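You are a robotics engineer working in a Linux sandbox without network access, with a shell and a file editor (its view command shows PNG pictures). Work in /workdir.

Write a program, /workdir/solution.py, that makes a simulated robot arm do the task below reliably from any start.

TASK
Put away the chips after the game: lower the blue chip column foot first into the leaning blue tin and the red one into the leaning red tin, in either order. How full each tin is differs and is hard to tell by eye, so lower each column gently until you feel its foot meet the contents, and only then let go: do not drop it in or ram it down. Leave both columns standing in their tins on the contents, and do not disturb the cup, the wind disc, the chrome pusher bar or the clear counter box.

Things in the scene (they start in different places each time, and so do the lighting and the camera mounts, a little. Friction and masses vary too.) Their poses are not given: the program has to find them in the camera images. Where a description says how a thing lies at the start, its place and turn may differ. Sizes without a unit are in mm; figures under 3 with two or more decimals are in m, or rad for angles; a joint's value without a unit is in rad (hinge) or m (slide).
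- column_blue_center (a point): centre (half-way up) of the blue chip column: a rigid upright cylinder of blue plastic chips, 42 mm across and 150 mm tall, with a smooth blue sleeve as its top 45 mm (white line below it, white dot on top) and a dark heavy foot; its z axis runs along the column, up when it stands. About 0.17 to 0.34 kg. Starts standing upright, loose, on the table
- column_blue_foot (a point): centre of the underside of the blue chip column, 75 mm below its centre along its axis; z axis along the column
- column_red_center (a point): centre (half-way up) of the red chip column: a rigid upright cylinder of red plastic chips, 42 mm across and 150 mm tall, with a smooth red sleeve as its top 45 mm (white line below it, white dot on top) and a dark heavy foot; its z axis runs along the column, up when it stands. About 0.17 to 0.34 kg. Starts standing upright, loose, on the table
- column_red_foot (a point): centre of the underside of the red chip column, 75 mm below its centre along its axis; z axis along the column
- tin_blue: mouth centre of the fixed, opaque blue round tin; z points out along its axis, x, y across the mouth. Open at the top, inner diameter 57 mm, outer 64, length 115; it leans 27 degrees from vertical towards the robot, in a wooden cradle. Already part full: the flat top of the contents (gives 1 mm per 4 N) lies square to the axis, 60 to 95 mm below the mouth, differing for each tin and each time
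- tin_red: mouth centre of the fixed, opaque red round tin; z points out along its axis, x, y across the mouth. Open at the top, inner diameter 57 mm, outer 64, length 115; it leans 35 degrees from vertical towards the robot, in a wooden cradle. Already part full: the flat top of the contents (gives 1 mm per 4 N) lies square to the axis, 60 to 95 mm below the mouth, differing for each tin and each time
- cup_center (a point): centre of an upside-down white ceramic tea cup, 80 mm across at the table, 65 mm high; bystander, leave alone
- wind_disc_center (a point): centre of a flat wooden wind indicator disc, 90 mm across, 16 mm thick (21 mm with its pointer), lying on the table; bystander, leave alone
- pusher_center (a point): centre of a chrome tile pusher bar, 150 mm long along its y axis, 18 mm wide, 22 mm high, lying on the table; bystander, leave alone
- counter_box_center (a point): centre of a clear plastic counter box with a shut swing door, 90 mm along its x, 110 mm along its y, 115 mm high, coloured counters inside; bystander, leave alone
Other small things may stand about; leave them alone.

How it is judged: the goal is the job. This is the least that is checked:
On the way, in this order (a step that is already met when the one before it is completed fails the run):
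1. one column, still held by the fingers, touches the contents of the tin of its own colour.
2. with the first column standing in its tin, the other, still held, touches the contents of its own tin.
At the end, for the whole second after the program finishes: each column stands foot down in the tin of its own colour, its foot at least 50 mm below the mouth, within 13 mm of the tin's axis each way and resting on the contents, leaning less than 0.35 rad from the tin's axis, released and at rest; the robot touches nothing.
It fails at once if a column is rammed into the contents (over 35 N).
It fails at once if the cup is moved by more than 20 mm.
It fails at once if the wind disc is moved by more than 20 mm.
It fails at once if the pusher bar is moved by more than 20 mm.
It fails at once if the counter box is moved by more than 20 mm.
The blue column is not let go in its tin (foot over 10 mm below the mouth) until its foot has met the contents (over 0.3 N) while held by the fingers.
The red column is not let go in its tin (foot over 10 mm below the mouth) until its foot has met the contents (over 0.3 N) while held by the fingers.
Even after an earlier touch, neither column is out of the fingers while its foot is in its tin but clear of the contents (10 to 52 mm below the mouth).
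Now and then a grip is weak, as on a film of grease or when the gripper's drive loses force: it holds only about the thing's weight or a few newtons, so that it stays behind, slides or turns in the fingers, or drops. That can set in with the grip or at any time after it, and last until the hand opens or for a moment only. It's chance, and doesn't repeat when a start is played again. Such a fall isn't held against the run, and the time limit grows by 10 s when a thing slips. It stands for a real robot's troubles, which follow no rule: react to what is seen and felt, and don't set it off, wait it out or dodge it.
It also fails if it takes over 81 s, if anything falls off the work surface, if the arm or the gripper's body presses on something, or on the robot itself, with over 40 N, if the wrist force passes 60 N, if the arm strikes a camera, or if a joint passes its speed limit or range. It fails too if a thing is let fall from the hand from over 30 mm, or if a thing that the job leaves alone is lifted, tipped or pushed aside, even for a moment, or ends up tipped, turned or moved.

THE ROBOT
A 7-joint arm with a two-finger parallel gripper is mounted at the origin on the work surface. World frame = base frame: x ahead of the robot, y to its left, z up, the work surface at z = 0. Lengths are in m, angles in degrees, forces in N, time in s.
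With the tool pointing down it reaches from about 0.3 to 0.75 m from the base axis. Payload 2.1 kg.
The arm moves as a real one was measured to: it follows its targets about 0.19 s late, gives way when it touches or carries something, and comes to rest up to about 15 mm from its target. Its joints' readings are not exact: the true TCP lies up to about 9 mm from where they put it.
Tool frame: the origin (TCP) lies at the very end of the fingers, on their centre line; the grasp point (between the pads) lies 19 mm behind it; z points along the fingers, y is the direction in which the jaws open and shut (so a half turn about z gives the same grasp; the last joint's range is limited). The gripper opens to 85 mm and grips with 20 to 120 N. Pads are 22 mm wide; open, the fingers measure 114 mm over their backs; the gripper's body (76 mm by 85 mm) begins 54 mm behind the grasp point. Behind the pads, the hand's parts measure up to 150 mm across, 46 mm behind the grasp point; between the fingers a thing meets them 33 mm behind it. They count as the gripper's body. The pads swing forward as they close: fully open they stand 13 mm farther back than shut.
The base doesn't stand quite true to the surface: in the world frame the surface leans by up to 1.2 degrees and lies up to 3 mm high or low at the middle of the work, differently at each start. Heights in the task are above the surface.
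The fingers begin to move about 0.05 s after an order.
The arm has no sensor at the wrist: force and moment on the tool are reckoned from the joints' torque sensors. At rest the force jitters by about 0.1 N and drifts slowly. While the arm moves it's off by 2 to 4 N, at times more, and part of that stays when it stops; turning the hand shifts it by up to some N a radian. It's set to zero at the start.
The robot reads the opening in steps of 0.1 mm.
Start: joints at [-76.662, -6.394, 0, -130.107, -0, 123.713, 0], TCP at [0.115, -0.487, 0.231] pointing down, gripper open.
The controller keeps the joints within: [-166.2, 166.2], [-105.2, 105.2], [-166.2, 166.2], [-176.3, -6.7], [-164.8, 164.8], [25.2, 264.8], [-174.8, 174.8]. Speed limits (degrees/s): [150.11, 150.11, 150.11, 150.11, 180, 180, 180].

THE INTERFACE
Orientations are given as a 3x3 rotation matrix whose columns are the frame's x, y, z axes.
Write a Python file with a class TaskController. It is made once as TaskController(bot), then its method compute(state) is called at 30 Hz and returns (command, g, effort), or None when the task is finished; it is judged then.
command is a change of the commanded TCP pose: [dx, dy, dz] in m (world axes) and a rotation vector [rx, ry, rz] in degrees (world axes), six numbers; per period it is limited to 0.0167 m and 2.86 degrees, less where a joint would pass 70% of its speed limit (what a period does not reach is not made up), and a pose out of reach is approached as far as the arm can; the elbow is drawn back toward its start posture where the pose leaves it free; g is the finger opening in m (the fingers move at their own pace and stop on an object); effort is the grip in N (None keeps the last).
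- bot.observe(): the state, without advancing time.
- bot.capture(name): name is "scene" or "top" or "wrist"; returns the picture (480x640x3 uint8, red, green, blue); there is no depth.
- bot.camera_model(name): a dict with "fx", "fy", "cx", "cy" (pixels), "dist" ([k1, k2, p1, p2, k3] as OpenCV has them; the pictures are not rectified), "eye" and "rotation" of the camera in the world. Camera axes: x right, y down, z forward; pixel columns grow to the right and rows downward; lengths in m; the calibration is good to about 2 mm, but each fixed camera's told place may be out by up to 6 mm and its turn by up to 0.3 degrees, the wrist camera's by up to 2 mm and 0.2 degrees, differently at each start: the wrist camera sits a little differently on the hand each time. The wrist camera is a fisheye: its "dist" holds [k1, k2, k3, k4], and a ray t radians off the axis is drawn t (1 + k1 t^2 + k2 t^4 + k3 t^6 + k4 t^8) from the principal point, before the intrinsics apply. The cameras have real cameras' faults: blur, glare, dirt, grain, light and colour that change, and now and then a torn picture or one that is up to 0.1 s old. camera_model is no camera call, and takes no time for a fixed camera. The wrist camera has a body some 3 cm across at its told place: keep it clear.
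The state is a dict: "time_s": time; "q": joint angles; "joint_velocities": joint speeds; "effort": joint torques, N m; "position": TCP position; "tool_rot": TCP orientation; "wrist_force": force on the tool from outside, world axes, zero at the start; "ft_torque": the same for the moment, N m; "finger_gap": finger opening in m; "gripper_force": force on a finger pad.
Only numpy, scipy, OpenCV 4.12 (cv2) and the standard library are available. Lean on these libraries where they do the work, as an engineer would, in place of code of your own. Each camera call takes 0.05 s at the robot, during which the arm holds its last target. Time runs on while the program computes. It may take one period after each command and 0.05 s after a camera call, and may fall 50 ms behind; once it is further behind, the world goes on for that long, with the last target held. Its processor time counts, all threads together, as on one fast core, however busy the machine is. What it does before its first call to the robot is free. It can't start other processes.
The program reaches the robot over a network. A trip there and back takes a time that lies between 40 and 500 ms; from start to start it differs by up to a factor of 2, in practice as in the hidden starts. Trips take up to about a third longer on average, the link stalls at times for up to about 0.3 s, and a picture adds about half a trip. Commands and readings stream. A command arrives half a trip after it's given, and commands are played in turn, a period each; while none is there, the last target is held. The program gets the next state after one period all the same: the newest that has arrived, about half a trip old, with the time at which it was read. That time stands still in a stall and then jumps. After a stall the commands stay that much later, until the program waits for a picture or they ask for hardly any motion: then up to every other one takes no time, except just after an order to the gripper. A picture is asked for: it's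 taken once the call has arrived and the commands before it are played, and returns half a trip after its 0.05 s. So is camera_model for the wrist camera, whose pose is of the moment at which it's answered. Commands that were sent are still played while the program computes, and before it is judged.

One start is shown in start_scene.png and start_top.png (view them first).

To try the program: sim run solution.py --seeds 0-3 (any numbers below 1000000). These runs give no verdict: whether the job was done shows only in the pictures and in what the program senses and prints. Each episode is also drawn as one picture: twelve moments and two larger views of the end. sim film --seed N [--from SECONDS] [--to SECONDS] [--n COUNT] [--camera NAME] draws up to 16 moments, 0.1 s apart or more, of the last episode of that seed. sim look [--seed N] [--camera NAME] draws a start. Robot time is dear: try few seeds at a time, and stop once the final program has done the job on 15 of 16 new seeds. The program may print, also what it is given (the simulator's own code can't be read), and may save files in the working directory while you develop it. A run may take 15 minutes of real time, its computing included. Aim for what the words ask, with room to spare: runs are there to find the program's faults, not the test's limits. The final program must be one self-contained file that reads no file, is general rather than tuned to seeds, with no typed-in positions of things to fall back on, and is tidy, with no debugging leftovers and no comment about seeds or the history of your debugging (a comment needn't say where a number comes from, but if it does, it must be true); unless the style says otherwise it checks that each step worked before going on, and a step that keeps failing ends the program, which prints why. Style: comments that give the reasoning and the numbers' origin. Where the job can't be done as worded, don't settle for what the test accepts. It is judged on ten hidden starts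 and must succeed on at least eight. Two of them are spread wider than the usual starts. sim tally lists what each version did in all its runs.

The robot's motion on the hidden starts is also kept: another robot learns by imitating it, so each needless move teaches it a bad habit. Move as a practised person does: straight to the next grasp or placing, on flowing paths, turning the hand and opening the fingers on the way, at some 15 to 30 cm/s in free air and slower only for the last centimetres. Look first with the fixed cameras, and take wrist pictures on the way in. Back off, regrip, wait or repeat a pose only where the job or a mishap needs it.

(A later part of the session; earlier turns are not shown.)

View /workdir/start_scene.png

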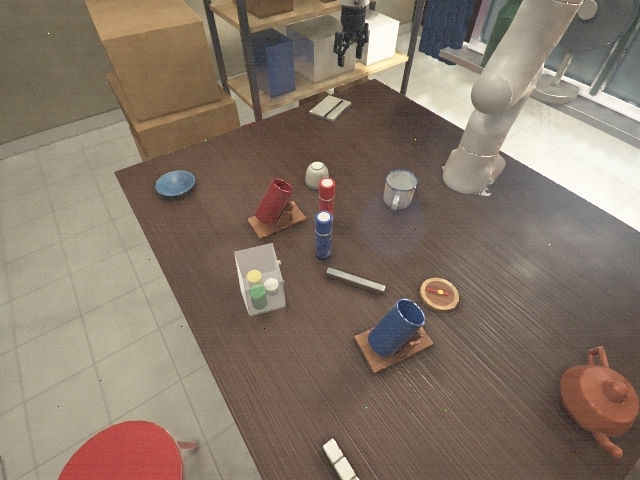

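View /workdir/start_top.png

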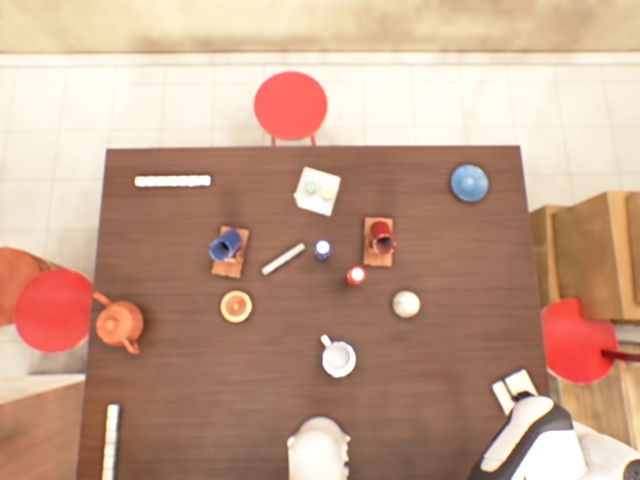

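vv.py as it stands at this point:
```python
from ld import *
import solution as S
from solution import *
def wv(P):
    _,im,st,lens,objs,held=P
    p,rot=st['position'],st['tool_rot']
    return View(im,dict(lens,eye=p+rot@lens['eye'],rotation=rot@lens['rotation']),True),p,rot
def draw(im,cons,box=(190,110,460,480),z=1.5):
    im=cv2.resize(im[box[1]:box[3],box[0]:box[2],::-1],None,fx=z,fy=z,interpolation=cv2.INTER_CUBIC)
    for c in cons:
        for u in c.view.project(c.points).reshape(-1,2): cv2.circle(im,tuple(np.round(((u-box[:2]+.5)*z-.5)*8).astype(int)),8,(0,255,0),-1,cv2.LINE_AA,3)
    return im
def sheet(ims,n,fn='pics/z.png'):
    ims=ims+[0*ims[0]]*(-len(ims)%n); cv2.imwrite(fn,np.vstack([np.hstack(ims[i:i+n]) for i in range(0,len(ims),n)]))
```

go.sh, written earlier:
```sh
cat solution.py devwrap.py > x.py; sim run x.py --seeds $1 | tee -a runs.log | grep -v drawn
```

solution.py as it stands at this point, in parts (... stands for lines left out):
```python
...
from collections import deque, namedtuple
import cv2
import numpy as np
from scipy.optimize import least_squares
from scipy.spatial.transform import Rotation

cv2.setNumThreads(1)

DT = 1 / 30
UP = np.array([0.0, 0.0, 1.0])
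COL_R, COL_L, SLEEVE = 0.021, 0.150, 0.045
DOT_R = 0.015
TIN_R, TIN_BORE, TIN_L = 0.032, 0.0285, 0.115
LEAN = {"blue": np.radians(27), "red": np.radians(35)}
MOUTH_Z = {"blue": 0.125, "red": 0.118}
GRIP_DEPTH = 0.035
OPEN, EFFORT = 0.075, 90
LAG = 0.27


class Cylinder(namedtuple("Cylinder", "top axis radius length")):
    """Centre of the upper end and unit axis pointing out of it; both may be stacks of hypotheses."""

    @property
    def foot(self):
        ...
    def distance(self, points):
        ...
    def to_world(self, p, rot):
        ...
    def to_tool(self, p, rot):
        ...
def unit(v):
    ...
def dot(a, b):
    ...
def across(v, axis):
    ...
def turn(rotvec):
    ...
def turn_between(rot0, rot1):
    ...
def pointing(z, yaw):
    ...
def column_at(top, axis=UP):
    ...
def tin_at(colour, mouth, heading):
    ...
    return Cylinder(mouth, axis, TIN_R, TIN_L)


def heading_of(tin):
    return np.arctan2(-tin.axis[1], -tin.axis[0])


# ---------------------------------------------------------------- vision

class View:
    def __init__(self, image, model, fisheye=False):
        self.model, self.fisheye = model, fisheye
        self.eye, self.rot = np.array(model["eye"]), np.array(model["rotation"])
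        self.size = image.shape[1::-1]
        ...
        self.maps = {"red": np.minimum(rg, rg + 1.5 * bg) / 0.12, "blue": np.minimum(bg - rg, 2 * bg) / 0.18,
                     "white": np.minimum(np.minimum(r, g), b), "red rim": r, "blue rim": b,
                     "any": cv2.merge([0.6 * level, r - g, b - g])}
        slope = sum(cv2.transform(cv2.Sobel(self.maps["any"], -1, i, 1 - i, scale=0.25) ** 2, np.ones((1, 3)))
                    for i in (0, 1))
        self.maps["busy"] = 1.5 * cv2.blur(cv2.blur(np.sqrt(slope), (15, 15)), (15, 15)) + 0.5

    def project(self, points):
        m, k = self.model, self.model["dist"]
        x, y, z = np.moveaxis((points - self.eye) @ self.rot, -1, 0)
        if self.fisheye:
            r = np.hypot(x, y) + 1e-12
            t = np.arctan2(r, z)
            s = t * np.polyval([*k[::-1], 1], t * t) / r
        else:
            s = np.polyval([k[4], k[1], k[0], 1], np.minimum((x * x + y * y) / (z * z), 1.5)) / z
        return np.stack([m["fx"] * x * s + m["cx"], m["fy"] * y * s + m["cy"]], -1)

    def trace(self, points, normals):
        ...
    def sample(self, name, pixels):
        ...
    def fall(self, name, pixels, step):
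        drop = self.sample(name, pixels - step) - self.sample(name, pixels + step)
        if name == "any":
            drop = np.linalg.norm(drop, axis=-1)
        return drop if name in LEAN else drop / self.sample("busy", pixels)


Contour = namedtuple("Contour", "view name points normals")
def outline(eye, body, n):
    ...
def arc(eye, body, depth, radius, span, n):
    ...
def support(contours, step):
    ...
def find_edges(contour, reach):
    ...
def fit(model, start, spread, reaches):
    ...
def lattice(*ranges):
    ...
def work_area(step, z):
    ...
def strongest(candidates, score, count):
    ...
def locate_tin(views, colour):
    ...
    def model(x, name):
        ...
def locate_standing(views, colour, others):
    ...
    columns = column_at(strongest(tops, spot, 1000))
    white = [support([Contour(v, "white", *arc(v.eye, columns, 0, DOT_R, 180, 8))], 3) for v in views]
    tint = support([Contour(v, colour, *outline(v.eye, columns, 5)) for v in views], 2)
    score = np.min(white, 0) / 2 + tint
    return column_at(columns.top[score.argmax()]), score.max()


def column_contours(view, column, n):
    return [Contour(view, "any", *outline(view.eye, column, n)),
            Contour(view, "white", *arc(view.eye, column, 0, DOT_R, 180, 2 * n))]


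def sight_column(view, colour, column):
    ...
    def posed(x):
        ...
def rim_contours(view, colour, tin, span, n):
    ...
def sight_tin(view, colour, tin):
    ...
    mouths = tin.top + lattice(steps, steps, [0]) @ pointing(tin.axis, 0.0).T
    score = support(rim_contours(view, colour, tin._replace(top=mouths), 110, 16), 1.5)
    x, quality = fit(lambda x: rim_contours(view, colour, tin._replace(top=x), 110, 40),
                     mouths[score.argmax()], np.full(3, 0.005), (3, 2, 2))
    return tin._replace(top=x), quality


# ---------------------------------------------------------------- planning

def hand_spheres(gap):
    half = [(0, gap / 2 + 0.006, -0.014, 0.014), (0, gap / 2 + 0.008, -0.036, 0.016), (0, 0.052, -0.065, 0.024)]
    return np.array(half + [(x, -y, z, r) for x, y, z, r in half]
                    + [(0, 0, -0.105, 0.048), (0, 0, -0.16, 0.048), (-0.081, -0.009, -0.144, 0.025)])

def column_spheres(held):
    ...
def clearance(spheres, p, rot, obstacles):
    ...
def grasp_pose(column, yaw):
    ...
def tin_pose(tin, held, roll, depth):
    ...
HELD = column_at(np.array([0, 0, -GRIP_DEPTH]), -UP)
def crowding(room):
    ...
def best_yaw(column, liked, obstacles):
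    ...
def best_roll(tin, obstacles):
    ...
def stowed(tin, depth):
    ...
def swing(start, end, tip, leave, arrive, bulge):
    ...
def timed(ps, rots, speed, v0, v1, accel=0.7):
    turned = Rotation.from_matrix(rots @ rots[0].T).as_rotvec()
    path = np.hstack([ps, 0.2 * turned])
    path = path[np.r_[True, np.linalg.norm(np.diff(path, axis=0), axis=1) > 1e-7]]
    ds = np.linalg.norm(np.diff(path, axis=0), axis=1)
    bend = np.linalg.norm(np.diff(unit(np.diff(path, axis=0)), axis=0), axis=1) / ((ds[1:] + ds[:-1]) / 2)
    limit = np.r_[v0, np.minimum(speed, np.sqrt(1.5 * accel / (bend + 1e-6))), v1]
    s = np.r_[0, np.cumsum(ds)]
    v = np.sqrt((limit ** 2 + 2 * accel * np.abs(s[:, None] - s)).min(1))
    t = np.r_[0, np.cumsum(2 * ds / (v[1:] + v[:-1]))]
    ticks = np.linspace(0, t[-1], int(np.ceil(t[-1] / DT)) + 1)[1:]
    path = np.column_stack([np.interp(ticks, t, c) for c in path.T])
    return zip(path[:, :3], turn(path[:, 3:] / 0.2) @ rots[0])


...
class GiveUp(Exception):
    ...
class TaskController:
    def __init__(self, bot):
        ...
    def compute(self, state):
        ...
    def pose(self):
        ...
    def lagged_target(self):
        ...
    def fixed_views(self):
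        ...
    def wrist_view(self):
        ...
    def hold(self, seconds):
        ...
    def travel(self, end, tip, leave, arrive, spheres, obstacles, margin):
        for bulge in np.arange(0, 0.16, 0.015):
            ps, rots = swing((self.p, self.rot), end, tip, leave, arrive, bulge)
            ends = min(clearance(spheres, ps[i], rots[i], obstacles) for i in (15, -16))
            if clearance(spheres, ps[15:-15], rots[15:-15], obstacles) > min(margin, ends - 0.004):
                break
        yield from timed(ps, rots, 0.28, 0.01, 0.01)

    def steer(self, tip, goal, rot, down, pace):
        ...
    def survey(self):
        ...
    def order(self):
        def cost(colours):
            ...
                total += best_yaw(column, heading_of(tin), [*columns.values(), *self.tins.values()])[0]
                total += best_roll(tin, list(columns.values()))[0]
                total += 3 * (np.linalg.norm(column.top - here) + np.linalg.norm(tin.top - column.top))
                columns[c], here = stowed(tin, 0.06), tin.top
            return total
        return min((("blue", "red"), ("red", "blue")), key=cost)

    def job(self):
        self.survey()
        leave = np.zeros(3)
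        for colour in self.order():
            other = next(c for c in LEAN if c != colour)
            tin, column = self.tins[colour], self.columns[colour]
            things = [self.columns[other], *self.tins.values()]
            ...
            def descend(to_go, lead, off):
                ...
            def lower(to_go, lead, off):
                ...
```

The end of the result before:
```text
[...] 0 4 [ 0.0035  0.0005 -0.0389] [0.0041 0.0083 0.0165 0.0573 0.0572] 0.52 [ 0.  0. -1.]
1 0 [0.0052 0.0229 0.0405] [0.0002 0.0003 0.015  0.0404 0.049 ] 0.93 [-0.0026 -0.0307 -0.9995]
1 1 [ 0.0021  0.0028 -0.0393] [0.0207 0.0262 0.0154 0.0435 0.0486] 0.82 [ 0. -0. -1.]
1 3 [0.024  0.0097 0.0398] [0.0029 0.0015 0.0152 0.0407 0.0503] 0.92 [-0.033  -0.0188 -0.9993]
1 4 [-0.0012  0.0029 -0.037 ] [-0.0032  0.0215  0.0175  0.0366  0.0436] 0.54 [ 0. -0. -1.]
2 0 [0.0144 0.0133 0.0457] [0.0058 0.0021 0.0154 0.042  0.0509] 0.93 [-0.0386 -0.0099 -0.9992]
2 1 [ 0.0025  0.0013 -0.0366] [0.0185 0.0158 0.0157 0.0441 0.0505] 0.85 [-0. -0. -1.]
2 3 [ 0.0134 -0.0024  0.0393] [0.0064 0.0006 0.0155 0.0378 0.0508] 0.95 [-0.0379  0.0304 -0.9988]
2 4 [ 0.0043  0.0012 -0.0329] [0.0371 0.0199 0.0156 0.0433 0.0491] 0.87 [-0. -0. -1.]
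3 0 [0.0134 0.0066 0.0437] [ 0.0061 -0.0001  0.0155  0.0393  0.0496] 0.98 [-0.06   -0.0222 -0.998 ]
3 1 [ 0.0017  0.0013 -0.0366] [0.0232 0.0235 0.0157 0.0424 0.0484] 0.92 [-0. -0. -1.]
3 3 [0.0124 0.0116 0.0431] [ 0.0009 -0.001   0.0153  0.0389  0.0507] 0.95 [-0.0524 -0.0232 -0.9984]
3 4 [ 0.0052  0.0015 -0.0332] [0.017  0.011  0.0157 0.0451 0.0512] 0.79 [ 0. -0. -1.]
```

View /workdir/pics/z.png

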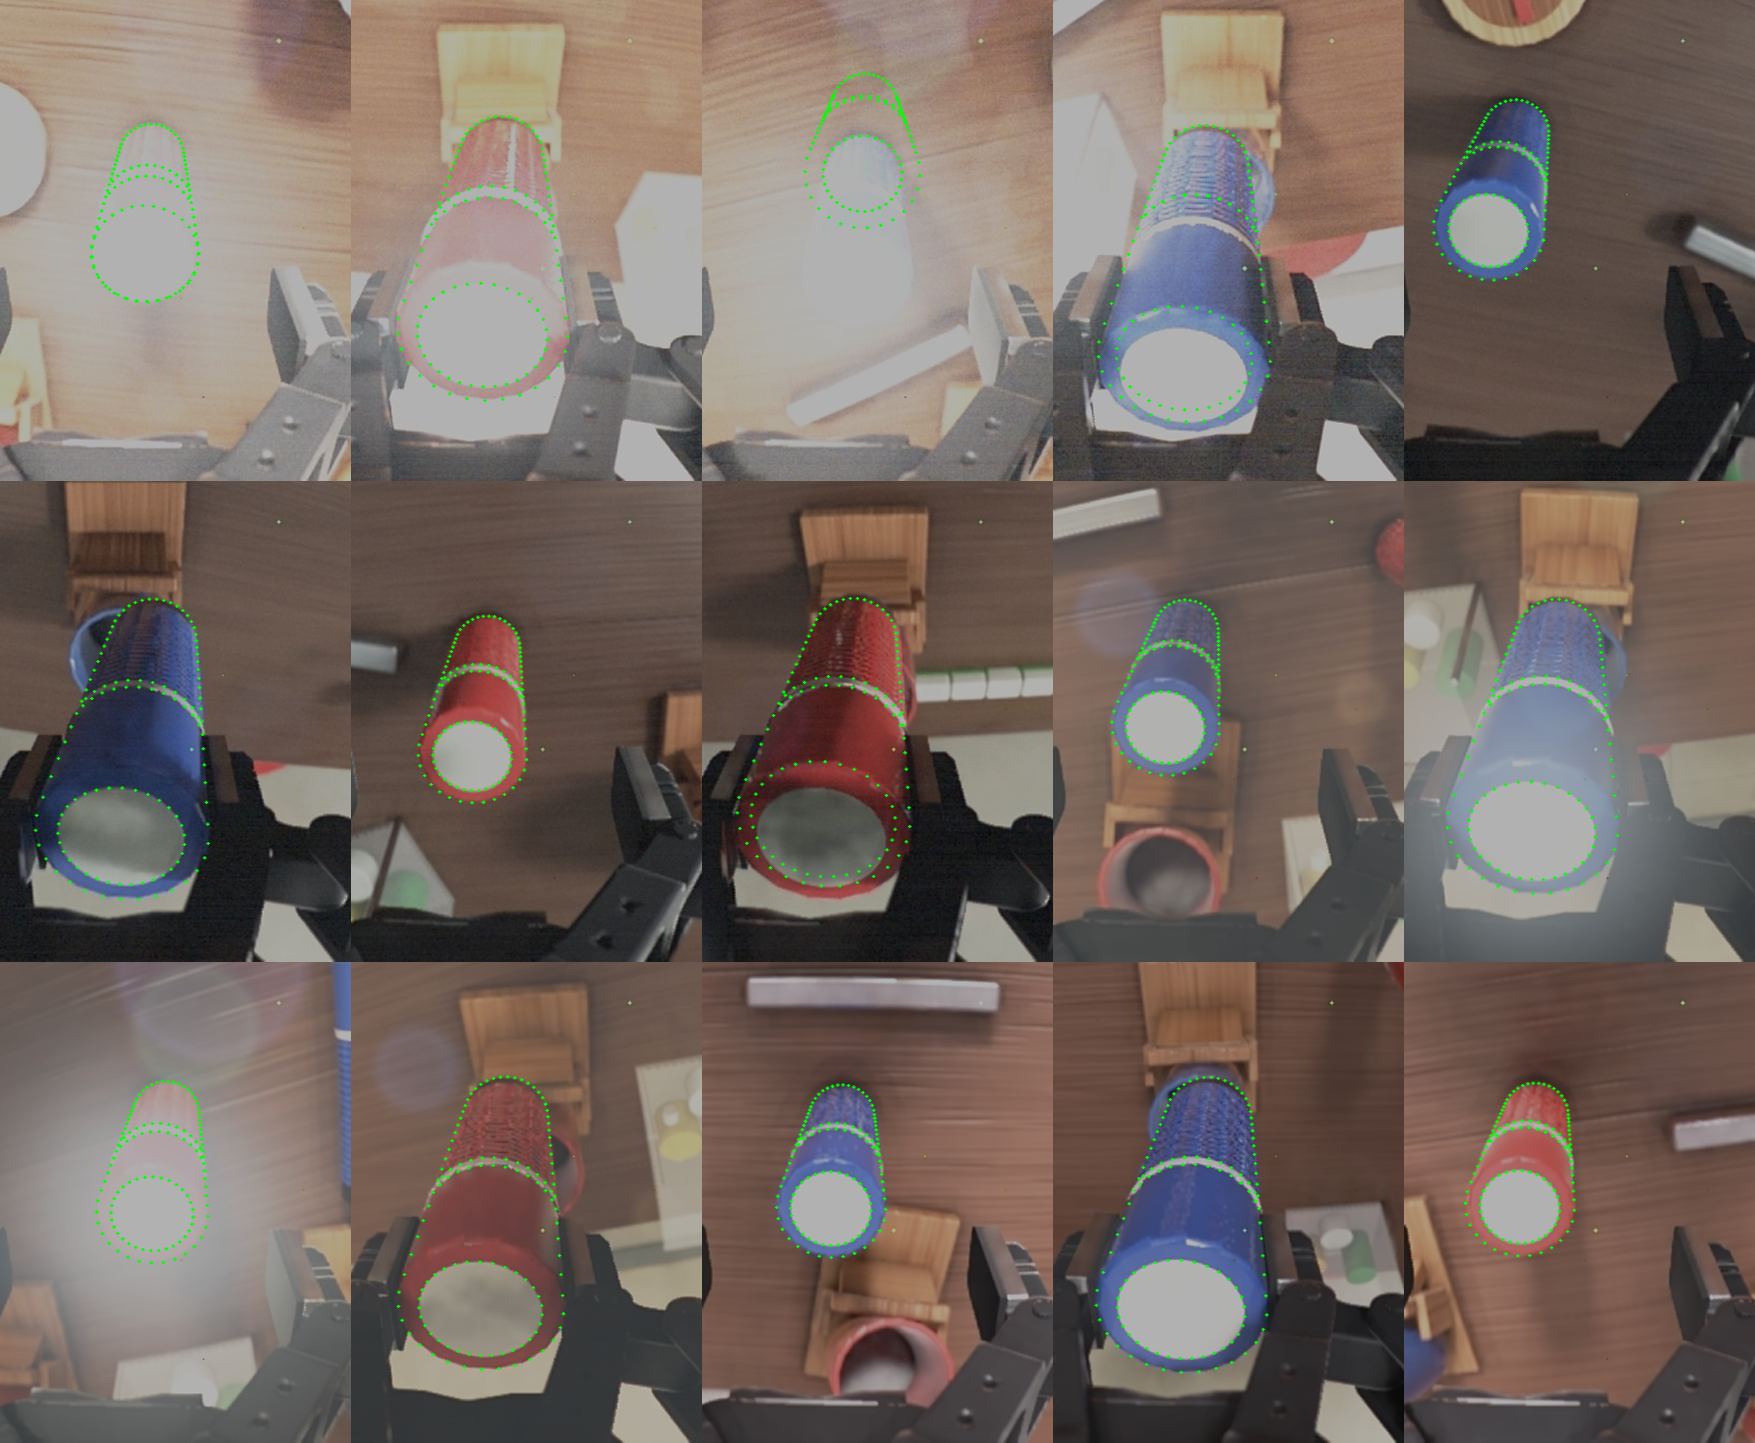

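```bash
cd /workdir; cat > ed.py <<'E'
import re
s=open('solution.py').read()
def between(a,b,new):
    global s
    i=s.index(a); j=s.index(b,i) if b else len(s); s=s[:i]+new+s[j:]
s=s.replace("DOT_R = 0.015","DOT_R, LINE = 0.0155, (0.043, 0.049)").replace("OPEN, EFFORT = 0.075","OPEN, EFFORT = 0.078")
s=s.replace('''    def project(self, points):''','''    def hide(self, body):
        hull = cv2.convexHull(self.project(outline(self.eye, body, 12)[0]).round().astype(np.int32))
        cv2.fillConvexPoly(self.maps["busy"], hull, HIDDEN)
        cv2.polylines(self.maps["busy"], [hull], True, HIDDEN, 5)

    def project(self, points):''')
s=s.replace('''        return drop if name in LEAN else drop / self.sample("busy", pixels)''','''        busy = self.sample("busy", pixels)
        return drop * (busy < HIDDEN / 2) if name in LEAN else drop / busy''').replace("LAG = 0.27","LAG = 0.27\nHIDDEN = 1e6")
between("def column_contours","# ------------------------------------------------------------"+"---- planning",'''def dot_contour(view, column, n):
    return Contour(view, "white", *arc(view.eye, column, 0, DOT_R, 180, n))


def column_contours(view, column, n):
    contours = [Contour(view, "any", *outline(view.eye, column, n)), dot_contour(view, column, 2 * n)]
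    for depth, sign in zip(LINE, (1, -1)):
        points, _ = arc(view.eye, column, depth, COL_R, 55, n // 2 + 1)
        contours.append(Contour(view, "white", points, sign * column.axis[..., None, :] + 0 * points))
    return contours


def column_support(view, colour, columns, step):
    rest, *marks = column_contours(view, columns, 5)
    return (support([rest], step) + 0.5 * support([rest._replace(name=colour)], step + 2)
            + 0.5 * support(marks[:1], step) + 0.3 * support(marks[1:], step))


def fit_column(view, column, tilt):
    sideways = np.linalg.svd(column.axis[None])[2][1:]

    def posed(x):
        return column_at(x[..., :3], unit(column.axis + x[..., 3:] @ sideways))

    x, quality = fit(lambda x: column_contours(view, posed(x), 16), np.r_[column.top, 0, 0],
                     np.array([0.004, 0.004, 0.004, tilt, tilt]), (6, 4, 2, 2))
    return posed(x), quality


def sight_column(view, colour, column):
    steps = np.arange(-0.028, 0.029, 0.002)
    columns = column_at(column.top + lattice(steps, steps, [0]), column.axis)
    best = column_support(view, colour, columns, 2).argmax()
    return fit_column(view, column_at(columns.top[best], column.axis), 0.01)


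def sight_held(view, colour, p, rot):
    tops = p + lattice(np.arange(-0.014, 0.0181, 0.002), [-0.002, 0, 0.002], np.arange(-0.052, -0.003, 0.002)) @ rot.T
    tops = strongest(tops, support([dot_contour(view, column_at(tops, -rot[:, 2]), 16)], 4), 20)
    tilts = np.radians(np.arange(-20, 50, 2))
    axes = np.c_[np.sin(tilts), 0 * tilts, -np.cos(tilts)] @ rot.T
    columns = column_at(np.repeat(tops, len(axes), 0), np.tile(axes, (len(tops), 1)))
    best = column_support(view, colour, columns, 3).argmax()
    return fit_column(view, column_at(columns.top[best], columns.axis[best]), 0.02)


def rim_contours(view, colour, tin, n):
    outer, radial = arc(view.eye, tin, 0, TIN_R, 180, n)
    inner = outer - (TIN_R - TIN_BORE) * radial
    return [Contour(view, colour + " rim", outer, radial), Contour(view, colour + " rim", inner, -radial)]


def sight_tin(view, colour, tin):
    steps = np.arange(-0.021, 0.022, 0.0015)
    mouths = tin.top + lattice(steps, steps, [0]) @ pointing(tin.axis, 0.0).T
    outer, inner = rim_contours(view, colour, tin._replace(top=mouths), 24)
    score = support([outer, inner, outer._replace(name=colour)], 1.5)
    x, quality = fit(lambda x: rim_contours(view, colour, tin._replace(top=x), 60),
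                     mouths[score.argmax()], np.full(3, 0.004), (3, 2, 2))
    return tin._replace(top=x), quality


''')
s=s.replace("    v = np.sqrt((limit","    limit = np.minimum(limit, v1 + 5 * (s[-1] - s))\n    v = np.sqrt((limit").replace("0.28, 0.01, 0.01)","0.28, 0.02, 0.02)")
between("    def job(self):",None,'''    def relax(self, seconds):
        """Bring the target back to where the arm is, so that it neither presses nor springs."""
        (p0, rot0), (p1, rot1) = (self.p, self.rot), self.pose()
        for u in np.linspace(0, 1, round(seconds / DT) + 1)[1:]:
            yield p0 + u * (p1 - p0), turn(u * turn_between(rot0, rot1)) @ rot0

    def job(self):
        self.survey()
        leave = np.zeros(3)
        shift = np.zeros(3)
        for colour in self.order():
            other = next(c for c in LEAN if c != colour)
            tin, rough = self.tins[colour], self.columns[colour]
            column = column_at(rough.top + shift)
            things = [self.columns[other], *self.tins.values()]
            yaw = best_yaw(rough, heading_of(tin), things)[1]
            p, rot = grasp_pose(column, yaw)
            self.gap = OPEN
            yield from self.travel((p + 0.075 * UP, rot), np.zeros(3), leave, 0.02 * UP, hand_spheres(OPEN),
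                                   things + [column], 0.03)
            self.held = None
            seen, quality = sight_column(self.wrist_view(), colour, column)
            print(colour, "col", (seen.top - column.top).round(4), seen.axis.round(3), round(quality, 2), round(np.degrees(yaw)))
            shift = seen.top - rough.top
            column = column_at(seen.top)
            p, rot = grasp_pose(column, yaw)

            def descend(to_go, lead, off):
                if to_go < 0.004 and off < 0.004:
                    return None
                if lead < -0.006 or off > 0.008 and lead < GRIP_DEPTH + 0.01:
                    return 0.0
                return np.clip(4 * lead + 0.025, 0.025, 0.12)
            yield from self.steer(np.zeros(3), p, rot, -UP, descend)
            self.gap = 0.0
            while self.state["gripper_force"] < 30 and self.state["finger_gap"] > 0.03:
                yield self.p, self.rot
            held = column.to_tool(*self.pose())
            print("held", held.top.round(4), held.axis.round(3), self.state["finger_gap"], round(self.state["gripper_force"]))
            held = HELD
            roll = best_roll(tin, [self.columns[other]])[1]
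            tin = tin._replace(top=tin.top + shift)
            p, rot = tin_pose(tin, held, roll, -0.042)
            lost = False
            for target in self.travel((p + 0.03 * unit(across(UP, tin.axis)), rot), held.foot, 0.125 * UP, 0.015 * tin.axis,
                                   np.vstack([hand_spheres(0.042), column_spheres(held)]), things, 0.035):
                if self.state["finger_gap"] < 0.034:
                    print("LOST", self.state["time_s"])
                    yield from self.hold(1)
                    self.wrist_view()
                    yield from self.hold(2)
                    self.fixed_views()
                    return
                yield target
            self.held = tin
            view = self.wrist_view()
            column, quality = sight_held(view, colour, *self.pose())
            held = column.to_tool(*self.pose())
            print("inhand", held.top.round(4), held.axis.round(3), held.foot.round(4), round(quality, 2))
            view.hide(column)
            seen, quality = sight_tin(view, colour, tin)
            print(colour, "tin", (seen.top - tin.top).round(4), round(quality, 2), roll, seen.to_tool(*self.pose()).top.round(3))
            tin = self.tins[colour] = seen
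            forces = []

            def lower(to_go, lead, off):
                force = self.state["wrist_force"] @ tin.axis
                if self.fresh:
                    forces.append(force)
                if len(forces) > 12 and force - np.median(forces[-40:-6]) > 6 or to_go < -0.118:
                    print("contact", round(-to_go, 4), round(-lead, 4), round(off, 4))
                    return None
                if lead > 0.004:
                    return np.clip(3 * (lead - 0.012), 0.04 if off < 0.0035 else 0.0, 0.08)
                return 0.04 if lead > -0.01 else 0.06 if lead > -0.045 else 0.03
            yield from self.steer(held.foot, tin.top, tin_pose(tin, held, roll, 0)[1], -tin.axis, lower)
            yield from self.relax(0.17)
            self.gap = OPEN
            while self.state["finger_gap"] < 0.055:
                yield self.p, self.rot
            self.columns[colour] = stowed(tin, 0.06)
            leave = 0.06 * tin.axis
        yield from timed(np.linspace(self.p, self.p + 1.3 * leave, 20), np.array([self.rot] * 20), 0.2, 0.02, 0.02)
        self.held = None
        self.wrist_view()
''')
open('solution.py','w').write(s)
E
python3 ed.py; sh go.sh 0-11; cat > ov.py <<'E'
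import sys;from vv import *
ims=[]
for s in map(int,sys.argv[1:]):
    L,P=load(s)
    for w in [p for p in P if p[0]=='wrist' and p[5]]:
        v,p,rot=wv(w); t=Cylinder(*w[5]); c='blue' if t.axis[2]>.86 else 'red'
        col,q=sight_held(v,c,p,rot); v.hide(col); t,q2=sight_tin(v,c,t)
        im=draw(w[1],column_contours(v,col,8)+rim_contours(v,c,t,20)[:1],(215,130,425,460),1.5); cv2.putText(im,'%d %.2f %.2f'%(s,q,q2),(5,20),0,.6,(255,255,0),2); ims.append(im)
sheet(ims,6)
E
python3 ov.py 0 1 2 3 4 5 6 7 8 9 10 11
```

View /workdir/pics/z.png

```text
seed 0: ran (22.58 s, 0.17 s of it while the program computed)
  peaks (forces smoothed over 0.04 s; joint_speed as a share of its limit): {'wrist_N': 6.73, 'joint_speed': 0.52}
  printed:
    id 854543
    red col [0.0083 0.0031 0.0049] [-0.05   0.005  0.999] 0.51 10
    held [-0.0016 -0.0002 -0.0372] [-0.001 -0.004 -1.   ] 0.04032 91
    inhand [ 0.0052  0.0003 -0.035 ] [-0.006 -0.006 -1.   ] [0.0061 0.0011 0.115 ] 0.72
    red tin [0.0013 0.0062 0.0215] 0.35 0.0 [0.007 0.003 0.136]
    contact 0.0646 0.0711 0.0013
    blue col [ 0.0023 -0.0035  0.0071] [-0.044  0.015  0.999] 0.55 -13
    held [-0.0008  0.001  -0.0377] [-0.003 -0.002 -1.   ] 0.040068 91
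    inhand [ 0.0056  0.0005 -0.0309] [-0.008  0.007 -1.   ] [ 0.0068 -0.0006  0.1191] 0.75
    blue tin [-0.0017 -0.0033  0.0047] 0.38 0.0 [-0.008 -0.003  0.147]
    contact 0.0631 0.0698 0.0011
seed 1: ran (21.02 s, 0.13 s of it while the program computed)
  peaks (forces smoothed over 0.04 s; joint_speed as a share of its limit): {'wrist_N': 19.06, 'joint_speed': 0.49}
  printed:
    id 868920
    blue col [ 0.0081 -0.0154 -0.0028] [0.006 0.015 1.   ] 0.92 17
    held [-0.0008 -0.0011 -0.0385] [-0.001 -0.004 -1.   ] 0.040446 90
    inhand [ 0.0002  0.0029 -0.0435] [ 0.037  0.029 -0.999] [-0.0054 -0.0014  0.1063] 0.76
    blue tin [0.002  0.0042 0.0077] 0.52 0.0 [-0.004  0.003  0.147]
    contact 0.0911 0.1038 0.0018
    red col [ 0.007   0.005  -0.0011] [-0.007  0.011  1.   ] 0.84 -3
    held [-0.0019  0.0014 -0.0403] [ 0.001  0.004 -1.   ] 0.040446 91
    inhand [-0.0028  0.0028 -0.0446] [ 0.018  0.019 -1.   ] [-0.0055 -0.      0.1054] 0.79
    red tin [-0.0087 -0.003  -0.0066] 0.28 0.0 [-0.019 -0.009  0.156]
    contact -0.0299 -0.0213 0.0067
seed 2: ran (23.17 s, 0.19 s of it while the program computed)
  peaks (forces smoothed over 0.04 s; joint_speed as a share of its limit): {'wrist_N': 10.19, 'joint_speed': 0.42}
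  printed:
    id 870949
    blue col [ 0.0065 -0.0117 -0.0072] [-0.019  0.     1.   ] 0.9 -8
    held [-0.0016  0.0003 -0.0378] [-0.003 -0.    -1.   ] 0.040446 90
    inhand [-0.0029  0.0009 -0.0392] [ 0.     0.001 -1.   ] [-0.0029  0.0008  0.1108] 0.86
    blue tin [0.009  0.0124 0.0162] 0.51 0.0 [ 0.004 -0.019  0.142]
    contact 0.0723 0.0813 0.0002
    red col [0.0043 0.0037 0.0058] [-0.025 -0.     1.   ] 0.87 -17
    held [-0.0015  0.0008 -0.0374] [-0.001 -0.    -1.   ] 0.040446 90
    inhand [ 0.0005  0.0012 -0.0381] [ 0.004  0.024 -1.   ] [-1.000e-04 -2.400e-03  1.119e-01] 0.83
    red tin [-0.0102  0.0113  0.0396] 0.46 0.0 [ 0.004 -0.013  0.116]
    contact 0.0852 0.096 0.0011
seed 3: ran (24.35 s, 0.25 s of it while the program computed)
  peaks (forces smoothed over 0.04 s; joint_speed as a share of its limit): {'wrist_N': 6.9, 'joint_speed': 0.41}
  printed:
    id 857967
    blue col [ 0.0065 -0.0048 -0.0047] [-0.042  0.007  0.999] 0.91 2
    held [-0.0017  0.0006 -0.0378] [-0.002  0.    -1.   ] 0.040446 91
    inhand [-0.0025  0.0011 -0.0419] [-0.029  0.013 -0.999] [ 0.0019 -0.0008  0.108 ] 0.9
    blue tin [0.0002 0.0002 0.0073] 0.61 0.0 [-0.011  0.     0.151]
    contact 0.0909 0.0989 0.0006
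    red col [-0.0004 -0.0054 -0.0017] [-0.035  0.01   0.999] 0.85 -7
    held [-0.0014 -0.0002 -0.0381] [-0.003 -0.002 -1.   ] 0.040698 74
    inhand [ 0.0003  0.0013 -0.0393] [-0.015  0.012 -1.   ] [ 0.0025 -0.0006  0.1107] 0.86
    red tin [0.0071 0.0174 0.0172] 0.59 0.0 [ 0.009 -0.025  0.144]
    contact 0.0828 0.0879 0.0003
seed 4: ran (21.09 s, 0.29 s of it while the program computed)
  peaks (forces smoothed over 0.04 s; joint_speed as a share of its limit): {'wrist_N': 26.86, 'joint_speed': 0.69}
  printed:
    id 879114
    blue col [ 0.0131 -0.007   0.0005] [-0.006  0.02   1.   ] 0.95 -11
    held [ 0.0028 -0.0001 -0.041 ] [ 0.     0.001 -1.   ] 0.040446 91
    inhand [ 0.0026  0.0012 -0.0446] [-0.003 -0.002 -1.   ] [0.0031 0.0015 0.1054] 0.73
    blue tin [ 0.0069  0.0108 -0.0011] 0.26 0.0 [-0.008 -0.023  0.156]
    contact -0.0336 -0.0223 0.0085
    red col [0.0039 0.0109 0.0019] [-0.008  0.007  1.   ] 0.75 -16
    held [-0.0009  0.0002 -0.0378] [-0.005  0.001 -1.   ] 0.040698 73
    inhand [ 0.0017  0.0012 -0.0372] [ 0.006  0.006 -1.   ] [0.0008 0.0002 0.1128] 0.82
    red tin [-0.0004 -0.0055  0.0137] 0.56 0.0 [0.003 0.004 0.145]
    contact 0.0612 0.0674 0.0019
seed 5: ran (22.02 s, 0.21 s of it while the program computed)
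  peaks (forces smoothed over 0.04 s; joint_speed as a share of its limit): {'wrist_N': 11.04, 'joint_speed': 0.47}
  printed:
    id 860878
    blue col [ 0.0148 -0.0003 -0.0046] [-0.018 -0.011  1.   ] 0.94 -6
    held [-0.0005  0.0006 -0.0385] [-0.005 -0.002 -1.   ] 0.040446 91
    inhand [-0.0005  0.0005 -0.0417] [ 0.048  0.004 -0.999] [-7.800e-03 -1.000e-04  1.081e-01] 0.8
    blue tin [-0.0084 -0.0057  0.0065] 0.47 0.0 [-0.012  0.01   0.142]
    contact 0.0606 0.0706 0.0017
    red col [-0.0075 -0.0008 -0.0032] [-0.011 -0.001  1.   ] 0.89 -13
    held [-0.0007  0.0002 -0.0375] [ 0.     0.002 -1.   ] 0.040446 90
    inhand [ 0.0007  0.0011 -0.0412] [-0.006  0.025 -1.   ] [ 0.0016 -0.0027  0.1087] 0.81
    red tin [-0.0188  0.005  -0.0112] 0.28 0.0 [-0.039 -0.014  0.155]
    contact -0.0338 -0.0221 0.0098
seed 6: stopped at 16.42 s: the arm or the gripper's body pressed on something with over 40 N (gripper body on column_blue_c1) (16.42 s, 0.23 s of it while the program computed)
  peaks (forces smoothed over 0.04 s; joint_speed as a share of its limit): {'wrist_N': 16.11, 'joint_speed': 0.7}
  printed:
    id 866632
    red col [0.0197 0.0004 0.0018] [-0.009  0.014  1.   ] 0.84 -4
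    held [ 0.      0.0004 -0.0389] [-0.003 -0.002 -1.   ] 0.040446 91
    inhand [-0.0003  0.0007 -0.042 ] [ 0.008  0.006 -1.   ] [-0.0015 -0.0003  0.108 ] 0.72
    red tin [-0.0108  0.0012  0.0115] 0.49 0.0 [-0.011  0.     0.14 ]
    contact 0.0932 0.1064 0.0027
    blue col [-0.012  -0.0022  0.0008] [0.003 0.01  1.   ] 0.91 44
seed 7: ran (21.17 s, 0.17 s of it while the program computed)
  peaks (forces smoothed over 0.04 s; joint_speed as a share of its limit): {'wrist_N': 11.81, 'joint_speed': 0.38}
  printed:
    id 841726
    red col [ 0.019  -0.0015 -0.0011] [-0.032 -0.006  0.999] 0.79 12
    held [-0.0003  0.0003 -0.0383] [-0.004 -0.004 -1.   ] 0.040446 91
    inhand [ 0.0022  0.0019 -0.0384] [-0.011  0.012 -1.   ] [0.0038 0.0002 0.1116] 0.82
    red tin [-0.004   0.0018  0.0163] 0.52 0.0 [-0.002 -0.006  0.142]
    contact -0.0023 0.0088 0.0054
    blue col [-0.0112 -0.0028  0.0019] [-0.022 -0.005  1.   ] 0.89 -5
    held [-0.0056  0.0029 -0.0412] [ 0.006 -0.01  -1.   ] 0.040446 91
    inhand [-0.0053  0.0017 -0.045 ] [-0.021 -0.001 -1.   ] [-0.0022  0.0018  0.105 ] 0.75
    blue tin [ 0.0028 -0.0023  0.0046] 0.57 0.0 [-0.009 -0.001  0.154]
    contact -0.0042 0.004 0.0014
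seed 8: ran (22.14 s, 0.17 s of it while the program computed)
  peaks (forces smoothed over 0.04 s; joint_speed as a share of its limit): {'wrist_N': 15.4, 'joint_speed': 0.47}
  printed:
    id 892552
    red col [-0.0033 -0.0124 -0.0003] [-0.011  0.014  1.   ] 0.76 -1
    held [-0.0014  0.0001 -0.0375] [-0.002 -0.002 -1.   ] 0.040446 91
    inhand [-0.001   0.002  -0.0397] [ 0.002  0.01  -1.   ] [-0.0013  0.0004  0.1103] 0.82
    red tin [0.0073 0.018  0.0084] 0.19 0.0 [ 0.004 -0.011  0.152]
    contact -0.0218 -0.018 0.0083
    blue col [0.0048 0.0081 0.0001] [-0.01   0.013  1.   ] 0.85 10
    held [ 0.0003  0.0011 -0.0441] [-0.003  0.004 -1.   ] 0.040446 91
    inhand [ 0.0036  0.0021 -0.045 ] [ 0.014  0.009 -1.   ] [0.0015 0.0007 0.105 ] 0.79
    blue tin [0.0131 0.0099 0.0082] 0.4 0.0 [ 0.004 -0.008  0.155]
    contact 0.0795 0.0888 0.0003
seed 9: ran (23.34 s, 0.28 s of it while the program computed)
  peaks (forces smoothed over 0.04 s; joint_speed as a share of its limit): {'wrist_N': 6.94, 'joint_speed': 0.39}
  printed:
    id 871571
    blue col [ 0.0057 -0.0142 -0.0001] [0.003 0.031 1.   ] 0.9 -41
    held [-0.0019 -0.0005 -0.0394] [ 0.001  0.004 -1.   ] 0.040446 91
    inhand [-0.0023  0.0002 -0.0418] [ 0.001  0.002 -1.   ] [-2.500e-03 -1.000e-04  1.082e-01] 0.87
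    blue tin [0.0009 0.0039 0.0063] 0.52 0.0 [-0.011 -0.004  0.153]
    contact 0.0805 0.0875 0.001
    red col [ 0.0151  0.0148 -0.0022] [-0.002  0.009  1.   ] 0.89 43
    held [-0.0013  0.0003 -0.0378] [-0.001 -0.002 -1.   ] 0.040446 91
    inhand [ 0.0004  0.0001 -0.0414] [ 0.006 -0.005 -1.   ] [-0.0006  0.0009  0.1086] 0.71
    red tin [-0.0131  0.0002  0.026 ] 0.49 0.0 [ 0.002 -0.005  0.125]
    contact 0.0777 0.0846 0.0001
seed 10: ran (23.57 s, 0.16 s of it while the program computed)
  peaks (forces smoothed over 0.04 s; joint_speed as a share of its limit): {'wrist_N': 6.0, 'joint_speed': 0.43}
  printed:
    id 867518
    blue col [ 0.0106 -0.0131 -0.0011] [-0.001  0.009  1.   ] 0.89 -8
    held [-0.0009  0.0002 -0.038 ] [-0.003 -0.004 -1.   ] 0.040446 91
    inhand [ 0.0007  0.0027 -0.0406] [ 0.017  0.02  -1.   ] [-0.0019 -0.0003  0.1094] 0.8
    blue tin [0.0079 0.0123 0.0079] 0.55 0.0 [-0.002 -0.02   0.15 ]
    contact 0.0593 0.0646 0.0009
    red col [0.0065 0.0125 0.001 ] [-0.006  0.001  1.   ] 0.9 13
    held [-0.001  -0.0006 -0.0373] [-0.003 -0.    -1.   ] 0.040446 90
    inhand [-0.0006  0.0027 -0.0398] [ 0.007  0.026 -1.   ] [-0.0016 -0.0012  0.1101] 0.89
    red tin [-0.0055 -0.0032  0.0113] 0.6 0.0 [-0.011  0.012  0.144]
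    contact 0.0642 0.0704 0.0011
seed 11: ran (30.69 s, 0.17 s of it while the program computed)
  peaks (forces smoothed over 0.04 s; joint_speed as a share of its limit): {'wrist_N': 46.02, 'joint_speed': 0.71}
  printed:
    id 843247
    red col [ 0.013   0.0039 -0.0059] [-0.031  0.017  0.999] 0.83 -13
    held [ 0.0016  0.0004 -0.0433] [-0.006 -0.003 -1.   ] 0.040446 91
    inhand [ 0.0022  0.0005 -0.0455] [-0.018  0.002 -1.   ] [0.0049 0.0002 0.1045] 0.84
    red tin [0.0017 0.002  0.0298] 0.48 0.0 [ 0.008 -0.     0.134]
    contact 0.0825 0.1043 0.002
    blue col [ 0.0008 -0.0047  0.0061] [-0.027  0.011  1.   ] 0.87 34
    held [-0.0003 -0.0014 -0.0917] [-0.003 -0.    -1.   ] 0.027341999999999998 0
    LOST 25.9583
12 run
```

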